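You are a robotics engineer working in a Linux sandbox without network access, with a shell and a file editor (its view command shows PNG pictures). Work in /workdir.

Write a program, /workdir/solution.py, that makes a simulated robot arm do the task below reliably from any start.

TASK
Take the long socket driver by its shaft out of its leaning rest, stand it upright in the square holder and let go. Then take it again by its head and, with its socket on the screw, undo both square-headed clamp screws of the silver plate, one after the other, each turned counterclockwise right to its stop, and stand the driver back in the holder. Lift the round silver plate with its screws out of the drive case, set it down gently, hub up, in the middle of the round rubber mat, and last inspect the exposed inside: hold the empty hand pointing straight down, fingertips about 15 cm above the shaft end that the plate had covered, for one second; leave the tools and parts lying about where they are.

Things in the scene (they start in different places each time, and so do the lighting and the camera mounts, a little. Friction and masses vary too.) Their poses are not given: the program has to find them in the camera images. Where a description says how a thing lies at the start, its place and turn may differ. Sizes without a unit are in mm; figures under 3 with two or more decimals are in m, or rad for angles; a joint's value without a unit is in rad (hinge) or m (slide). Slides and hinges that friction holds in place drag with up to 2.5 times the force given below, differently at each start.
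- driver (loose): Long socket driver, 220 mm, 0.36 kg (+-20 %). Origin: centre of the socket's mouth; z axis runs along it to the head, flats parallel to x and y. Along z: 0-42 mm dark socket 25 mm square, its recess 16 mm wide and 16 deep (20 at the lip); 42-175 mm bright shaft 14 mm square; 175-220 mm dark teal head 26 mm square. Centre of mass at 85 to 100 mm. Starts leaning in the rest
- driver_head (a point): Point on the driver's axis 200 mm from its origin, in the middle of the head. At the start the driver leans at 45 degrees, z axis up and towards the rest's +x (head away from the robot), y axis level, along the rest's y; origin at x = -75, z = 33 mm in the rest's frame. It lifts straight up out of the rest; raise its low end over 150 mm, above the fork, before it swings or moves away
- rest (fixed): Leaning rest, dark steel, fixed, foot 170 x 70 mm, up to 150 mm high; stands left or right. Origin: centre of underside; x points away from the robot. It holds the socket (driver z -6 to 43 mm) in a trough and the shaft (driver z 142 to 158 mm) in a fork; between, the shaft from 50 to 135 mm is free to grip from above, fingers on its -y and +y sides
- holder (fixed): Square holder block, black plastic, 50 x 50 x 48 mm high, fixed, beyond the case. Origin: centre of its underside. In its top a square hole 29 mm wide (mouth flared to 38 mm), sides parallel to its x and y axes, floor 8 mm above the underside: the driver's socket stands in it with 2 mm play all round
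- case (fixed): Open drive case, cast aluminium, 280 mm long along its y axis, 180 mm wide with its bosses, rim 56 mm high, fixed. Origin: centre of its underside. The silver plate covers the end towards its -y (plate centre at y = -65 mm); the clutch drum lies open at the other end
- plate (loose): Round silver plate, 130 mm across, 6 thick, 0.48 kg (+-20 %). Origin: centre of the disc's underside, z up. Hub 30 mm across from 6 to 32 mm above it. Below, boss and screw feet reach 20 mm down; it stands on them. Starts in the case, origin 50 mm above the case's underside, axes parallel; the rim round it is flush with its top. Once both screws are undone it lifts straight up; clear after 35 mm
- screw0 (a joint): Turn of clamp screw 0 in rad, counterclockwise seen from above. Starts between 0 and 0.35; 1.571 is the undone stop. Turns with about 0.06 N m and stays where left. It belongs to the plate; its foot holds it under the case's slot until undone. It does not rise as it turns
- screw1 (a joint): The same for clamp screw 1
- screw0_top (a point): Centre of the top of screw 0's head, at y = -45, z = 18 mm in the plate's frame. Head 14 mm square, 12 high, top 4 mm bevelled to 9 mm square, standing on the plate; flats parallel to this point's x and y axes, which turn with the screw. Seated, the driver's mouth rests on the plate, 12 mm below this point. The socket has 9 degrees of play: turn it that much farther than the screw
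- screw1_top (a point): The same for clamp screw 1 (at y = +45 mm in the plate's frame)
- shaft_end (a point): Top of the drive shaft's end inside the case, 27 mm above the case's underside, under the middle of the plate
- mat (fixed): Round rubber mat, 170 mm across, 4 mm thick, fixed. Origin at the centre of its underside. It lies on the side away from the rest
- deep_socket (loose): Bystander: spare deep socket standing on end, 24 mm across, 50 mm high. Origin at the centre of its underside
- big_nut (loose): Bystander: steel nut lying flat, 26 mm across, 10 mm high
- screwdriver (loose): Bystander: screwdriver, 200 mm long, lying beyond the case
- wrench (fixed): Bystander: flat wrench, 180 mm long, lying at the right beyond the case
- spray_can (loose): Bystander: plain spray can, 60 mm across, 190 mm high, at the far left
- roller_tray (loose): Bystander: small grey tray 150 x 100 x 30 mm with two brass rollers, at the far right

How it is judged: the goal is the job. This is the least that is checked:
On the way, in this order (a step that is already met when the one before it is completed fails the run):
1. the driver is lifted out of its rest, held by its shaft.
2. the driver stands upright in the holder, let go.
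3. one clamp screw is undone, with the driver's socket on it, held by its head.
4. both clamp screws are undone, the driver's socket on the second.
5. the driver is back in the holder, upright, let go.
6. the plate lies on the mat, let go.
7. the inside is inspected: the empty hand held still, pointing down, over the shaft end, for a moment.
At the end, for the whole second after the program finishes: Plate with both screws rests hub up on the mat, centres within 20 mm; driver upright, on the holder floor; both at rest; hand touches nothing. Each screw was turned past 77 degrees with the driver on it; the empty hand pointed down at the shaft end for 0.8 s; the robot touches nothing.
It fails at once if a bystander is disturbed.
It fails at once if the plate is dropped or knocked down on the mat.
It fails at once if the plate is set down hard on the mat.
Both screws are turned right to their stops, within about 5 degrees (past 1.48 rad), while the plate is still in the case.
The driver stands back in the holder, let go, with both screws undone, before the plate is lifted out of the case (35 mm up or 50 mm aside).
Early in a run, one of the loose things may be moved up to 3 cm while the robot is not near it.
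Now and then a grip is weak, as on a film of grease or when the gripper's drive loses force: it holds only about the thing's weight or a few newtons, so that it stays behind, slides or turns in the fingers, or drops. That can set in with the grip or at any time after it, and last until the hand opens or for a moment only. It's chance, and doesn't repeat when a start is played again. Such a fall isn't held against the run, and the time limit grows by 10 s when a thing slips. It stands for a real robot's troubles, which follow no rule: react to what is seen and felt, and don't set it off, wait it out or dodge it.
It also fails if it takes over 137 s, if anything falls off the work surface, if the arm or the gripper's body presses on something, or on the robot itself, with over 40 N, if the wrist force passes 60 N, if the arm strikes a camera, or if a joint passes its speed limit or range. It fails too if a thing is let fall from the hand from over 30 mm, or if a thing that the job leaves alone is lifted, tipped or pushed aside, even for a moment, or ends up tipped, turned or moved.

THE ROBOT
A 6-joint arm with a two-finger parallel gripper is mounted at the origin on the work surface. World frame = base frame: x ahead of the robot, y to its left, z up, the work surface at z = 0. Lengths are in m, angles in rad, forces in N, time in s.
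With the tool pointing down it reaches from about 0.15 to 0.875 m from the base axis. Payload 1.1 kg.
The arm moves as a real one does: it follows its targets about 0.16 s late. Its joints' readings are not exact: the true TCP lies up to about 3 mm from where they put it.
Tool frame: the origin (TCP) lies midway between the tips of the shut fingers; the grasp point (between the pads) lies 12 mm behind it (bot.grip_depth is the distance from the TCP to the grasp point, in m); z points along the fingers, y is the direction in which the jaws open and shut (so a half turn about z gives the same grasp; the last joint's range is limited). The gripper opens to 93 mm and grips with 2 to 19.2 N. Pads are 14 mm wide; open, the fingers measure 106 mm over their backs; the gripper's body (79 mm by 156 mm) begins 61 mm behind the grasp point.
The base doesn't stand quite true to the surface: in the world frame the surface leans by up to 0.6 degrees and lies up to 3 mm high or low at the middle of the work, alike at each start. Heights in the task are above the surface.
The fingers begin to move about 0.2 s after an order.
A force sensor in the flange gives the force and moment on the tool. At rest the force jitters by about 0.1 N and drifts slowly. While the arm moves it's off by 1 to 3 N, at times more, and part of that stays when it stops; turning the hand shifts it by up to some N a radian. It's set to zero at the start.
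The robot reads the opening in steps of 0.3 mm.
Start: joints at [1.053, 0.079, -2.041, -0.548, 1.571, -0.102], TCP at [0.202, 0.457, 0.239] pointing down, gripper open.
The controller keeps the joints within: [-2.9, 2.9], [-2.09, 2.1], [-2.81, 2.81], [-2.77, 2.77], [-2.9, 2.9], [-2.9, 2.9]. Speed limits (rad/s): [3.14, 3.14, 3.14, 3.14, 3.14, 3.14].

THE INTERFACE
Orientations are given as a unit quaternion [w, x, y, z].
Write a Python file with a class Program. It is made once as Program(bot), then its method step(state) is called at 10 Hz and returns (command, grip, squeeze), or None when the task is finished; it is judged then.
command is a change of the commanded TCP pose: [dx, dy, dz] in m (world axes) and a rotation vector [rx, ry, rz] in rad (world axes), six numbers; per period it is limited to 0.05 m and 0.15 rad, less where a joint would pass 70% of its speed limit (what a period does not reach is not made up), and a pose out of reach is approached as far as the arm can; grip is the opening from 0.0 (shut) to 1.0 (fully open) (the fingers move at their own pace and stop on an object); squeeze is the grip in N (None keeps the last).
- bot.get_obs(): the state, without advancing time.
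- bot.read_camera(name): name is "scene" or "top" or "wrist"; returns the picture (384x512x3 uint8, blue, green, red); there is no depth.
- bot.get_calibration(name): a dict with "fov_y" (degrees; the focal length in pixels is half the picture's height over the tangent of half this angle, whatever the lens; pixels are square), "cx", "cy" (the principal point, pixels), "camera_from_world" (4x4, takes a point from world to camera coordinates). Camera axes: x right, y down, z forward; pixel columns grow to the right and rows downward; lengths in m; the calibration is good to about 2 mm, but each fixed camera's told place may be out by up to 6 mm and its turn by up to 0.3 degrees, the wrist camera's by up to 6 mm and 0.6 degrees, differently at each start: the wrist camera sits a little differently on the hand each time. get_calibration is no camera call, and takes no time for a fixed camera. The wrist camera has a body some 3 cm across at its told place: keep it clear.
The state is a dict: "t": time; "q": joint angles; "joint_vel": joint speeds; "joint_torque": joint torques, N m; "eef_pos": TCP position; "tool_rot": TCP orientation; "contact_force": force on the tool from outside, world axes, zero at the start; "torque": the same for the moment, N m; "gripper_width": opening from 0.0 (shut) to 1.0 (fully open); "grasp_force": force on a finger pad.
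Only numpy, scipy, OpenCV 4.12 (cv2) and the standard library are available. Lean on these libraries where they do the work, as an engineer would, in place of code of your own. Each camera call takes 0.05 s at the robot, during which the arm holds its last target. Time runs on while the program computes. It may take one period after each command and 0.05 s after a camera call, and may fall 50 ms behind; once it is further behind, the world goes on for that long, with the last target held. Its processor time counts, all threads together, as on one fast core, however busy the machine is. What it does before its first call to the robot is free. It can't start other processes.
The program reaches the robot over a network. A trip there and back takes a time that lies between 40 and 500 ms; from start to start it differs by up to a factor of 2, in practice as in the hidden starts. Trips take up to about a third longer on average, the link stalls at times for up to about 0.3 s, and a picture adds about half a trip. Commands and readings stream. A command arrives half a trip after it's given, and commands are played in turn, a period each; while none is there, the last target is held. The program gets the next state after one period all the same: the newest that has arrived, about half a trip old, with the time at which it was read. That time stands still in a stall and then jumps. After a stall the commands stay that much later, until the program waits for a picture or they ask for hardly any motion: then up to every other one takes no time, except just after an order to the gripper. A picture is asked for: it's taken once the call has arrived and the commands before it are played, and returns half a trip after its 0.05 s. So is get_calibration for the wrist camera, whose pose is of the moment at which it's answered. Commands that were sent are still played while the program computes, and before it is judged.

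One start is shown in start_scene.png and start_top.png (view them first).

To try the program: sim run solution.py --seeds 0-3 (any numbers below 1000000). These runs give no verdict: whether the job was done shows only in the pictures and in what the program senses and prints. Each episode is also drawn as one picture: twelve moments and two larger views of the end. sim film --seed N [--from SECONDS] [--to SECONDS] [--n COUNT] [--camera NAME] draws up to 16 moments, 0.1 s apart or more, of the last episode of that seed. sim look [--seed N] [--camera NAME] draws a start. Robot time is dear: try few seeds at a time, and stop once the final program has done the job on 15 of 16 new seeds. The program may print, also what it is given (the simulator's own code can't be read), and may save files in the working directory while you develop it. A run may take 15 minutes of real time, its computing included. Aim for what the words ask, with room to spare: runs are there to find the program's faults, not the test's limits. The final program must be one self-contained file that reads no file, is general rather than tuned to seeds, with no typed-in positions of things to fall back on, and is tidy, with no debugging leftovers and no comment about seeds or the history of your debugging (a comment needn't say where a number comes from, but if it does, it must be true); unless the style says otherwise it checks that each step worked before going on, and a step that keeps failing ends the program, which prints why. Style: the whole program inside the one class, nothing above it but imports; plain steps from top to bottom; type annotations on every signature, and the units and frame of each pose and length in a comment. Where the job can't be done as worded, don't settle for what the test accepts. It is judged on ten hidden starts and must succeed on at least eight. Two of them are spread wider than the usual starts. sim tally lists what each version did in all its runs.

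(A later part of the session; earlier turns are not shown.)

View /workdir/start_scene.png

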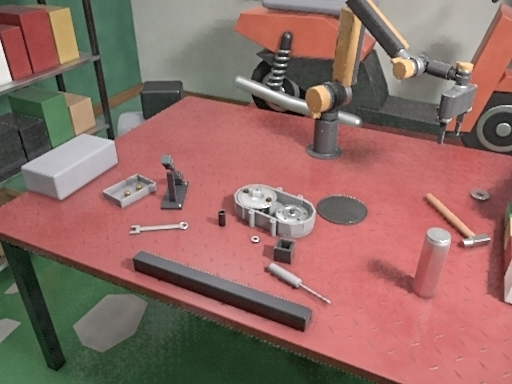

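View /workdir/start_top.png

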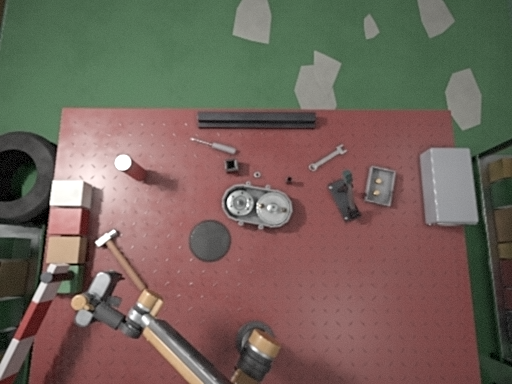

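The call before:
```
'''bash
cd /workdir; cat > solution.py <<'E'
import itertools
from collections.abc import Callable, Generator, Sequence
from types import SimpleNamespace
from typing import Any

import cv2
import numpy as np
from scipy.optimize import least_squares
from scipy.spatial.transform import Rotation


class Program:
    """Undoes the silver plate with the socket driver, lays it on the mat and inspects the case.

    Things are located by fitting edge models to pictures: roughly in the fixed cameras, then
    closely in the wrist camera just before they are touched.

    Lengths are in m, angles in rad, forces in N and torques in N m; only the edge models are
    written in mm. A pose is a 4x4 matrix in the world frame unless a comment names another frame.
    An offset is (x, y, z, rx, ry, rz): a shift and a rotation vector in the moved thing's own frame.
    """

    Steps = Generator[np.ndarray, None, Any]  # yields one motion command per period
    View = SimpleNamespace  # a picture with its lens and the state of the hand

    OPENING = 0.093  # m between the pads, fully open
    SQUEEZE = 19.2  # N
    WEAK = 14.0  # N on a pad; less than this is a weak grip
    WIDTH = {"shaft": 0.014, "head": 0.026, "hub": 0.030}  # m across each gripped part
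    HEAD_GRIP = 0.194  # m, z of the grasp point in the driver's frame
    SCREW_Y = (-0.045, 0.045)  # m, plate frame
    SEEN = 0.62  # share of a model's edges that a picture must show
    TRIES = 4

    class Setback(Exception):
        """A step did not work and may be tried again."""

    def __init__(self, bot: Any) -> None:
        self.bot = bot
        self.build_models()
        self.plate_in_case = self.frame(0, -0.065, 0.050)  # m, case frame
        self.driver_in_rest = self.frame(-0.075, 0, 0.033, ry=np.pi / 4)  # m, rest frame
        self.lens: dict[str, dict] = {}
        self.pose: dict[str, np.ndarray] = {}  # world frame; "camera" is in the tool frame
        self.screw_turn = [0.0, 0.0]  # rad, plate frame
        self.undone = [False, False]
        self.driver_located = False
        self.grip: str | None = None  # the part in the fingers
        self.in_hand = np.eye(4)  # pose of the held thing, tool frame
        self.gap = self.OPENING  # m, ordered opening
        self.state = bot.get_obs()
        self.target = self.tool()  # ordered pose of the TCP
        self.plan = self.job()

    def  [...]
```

```text
-0.102 -0.102
-0.712 -0.712
-0.246 -0.246
1.22 1.22
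-0.472 -0.472
1.137 1.136
-0.416 -0.416
-0.324 -0.324
-1.142 -1.143
seed 10: ran (90.38 s, 1.04 s of it while the program computed)
  peaks (forces smoothed over 0.04 s; joint_speed as a share of its limit): {'wrist_N': 17.99, 'joint_speed': 0.69}
  printed:
    d/r_1799215439965882.pkl
    held 0.47 0.56 [-0.9  0.  -3. ]
    insert shaft 0.001 -0.6 29.5
    insert shaft 0.003 0.0 -1.5
    insert shaft 0.005 5.6 -1.9
    held 0.42 0.42 [-0.3 -0.   2. ]
    insert head 0.001 0.0 4.9
    insert head 0.003 4.4 0.2
    turn [ 5.0000e-03 -3.4800e-01 -1.2000e-02 -3.1200e-01  2.6253e+01]
    held 0.45 0.47 [-0.4  0.  -3.5]
    insert head 0.001 0.8 4.9
    insert head 0.003 7.2 0.8
    turn [-5.0000e-03 -3.1200e-01  1.6000e-02  1.0100e-01  2.5982e+01]
    held 0.4 0.41 [0.1 0.  2. ]
    insert head 0.001 -0.0 29.9
    insert head 0.003 -0.2 -1.1
    insert head 0.005 4.7 -1.6
    screws [-0.3 -0.3]
    mat -2.3
    Done.
seed 11: ran (92.47 s, 1.16 s of it while the program computed)
  peaks (forces smoothed over 0.04 s; joint_speed as a share of its limit): {'wrist_N': 17.43, 'joint_speed': 0.68}
  printed:
    d/r_1799215439950497.pkl
    held 0.49 0.49 [-0.  0.  0.]
    insert shaft 0.001 0.3 29.7
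    insert shaft 0.003 1.8 -0.9
    insert shaft 0.005 9.8 -1.0
    held 0.42 0.45 [-0.7  0.  -5.5]
    insert head 0.001 -0.3 5.0
    insert head 0.003 6.3 0.6
    turn [ 2.4000e-02 -2.6000e-01  4.4000e-02 -6.7000e-02  2.6253e+01]
    held 0.43 0.43 [ 0.8 -0.   3.5]
    held 0.48 0.49 [ 0.3 -0.  -0.5]
    insert head 0.001 0.3 5.1
    insert head 0.003 8.9 1.4
    turn [ 7.7000e-02 -2.1800e-01 -3.0000e-03  1.7400e-01  2.5982e+01]
    held 0.4 0.4 [-0.1  0.   0. ]
    insert head 0.001 -0.4 29.9
    insert head 0.003 0.6 -0.7
    insert head 0.005 9.2 -0.8
    screws [ 0.8 -0.3]
    mat 1.9
    Done.
seed 12: ran (88.32 s, 0.93 s of it while the program computed)
  peaks (forces smoothed over 0.04 s; joint_speed as a share of its limit): {'wrist_N': 14.59, 'joint_speed': 0.65}
  printed:
    d/r_1799215439954968.pkl
    held 0.46 0.48 [-0.  0. -2.]
    insert shaft 0.001 -0.3 29.6
    insert shaft 0.003 3.8 0.1
    held 0.45 0.47 [-0.3  0.  -2. ]
    insert head 0.001 -0.3 4.9
    insert head 0.003 7.5 1.2
    turn [ 1.3000e-02 -2.7200e-01  7.3000e-02 -5.6000e-02  2.6524e+01]
    held 0.44 0.45 [ 0.3 -0.  -1.5]
    insert head 0.001 0.2 4.8
    insert head 0.003 7.9 1.7
    turn [ 0.074 -0.248  0.097  0.177 25.982]
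    held 0.46 0.47 [ 0.1  0.  -6. ]
    insert head 0.001 -0.3 29.9
    insert head 0.003 4.3 0.5
    screws [ 0.8 -0.3]
    mat -3.4
    Done.
seed 13: ran (88.08 s, 1.12 s of it while the program computed)
  peaks (forces smoothed over 0.04 s; joint_speed as a share of its limit): {'wrist_N': 12.95, 'joint_speed': 0.7}
  printed:
    d/r_1799215439904535.pkl
    held 0.44 0.45 [-0.  0. -0.]
    insert shaft 0.001 0.1 29.7
    insert shaft 0.003 3.7 -0.1
    held 0.45 0.46 [-0.2  0.  -2. ]
    insert head 0.001 -0.5 4.9
    insert head 0.003 8.9 1.5
    turn [-0.123 -0.385  0.036  0.076 25.712]
    held 0.51 0.52 [ 0.5 -0.   0.5]
    insert head 0.001 0.4 4.9
    insert head 0.003 11.1 2.3
    turn [-0.076 -0.286  0.034  0.094 25.712]
    held 0.35 0.35 [-0.  0.  0.]
    held 0.39 0.39 [ 0. -0.  0.]
    insert head 0.001 -0.2 30.2
    insert head 0.003 3.9 0.3
    screws [-0.3 -0.3]
    mat 1.0
    Done.
seed 10 drawn, picture: /workdir/pics/film_28_10.png
seed 11 drawn, picture: /workdir/pics/film_28_11.png
seed 12 drawn, picture: /workdir/pics/film_28_12.png
seed 13 drawn, picture: /workdir/pics/film_28_13.png
4 run
```

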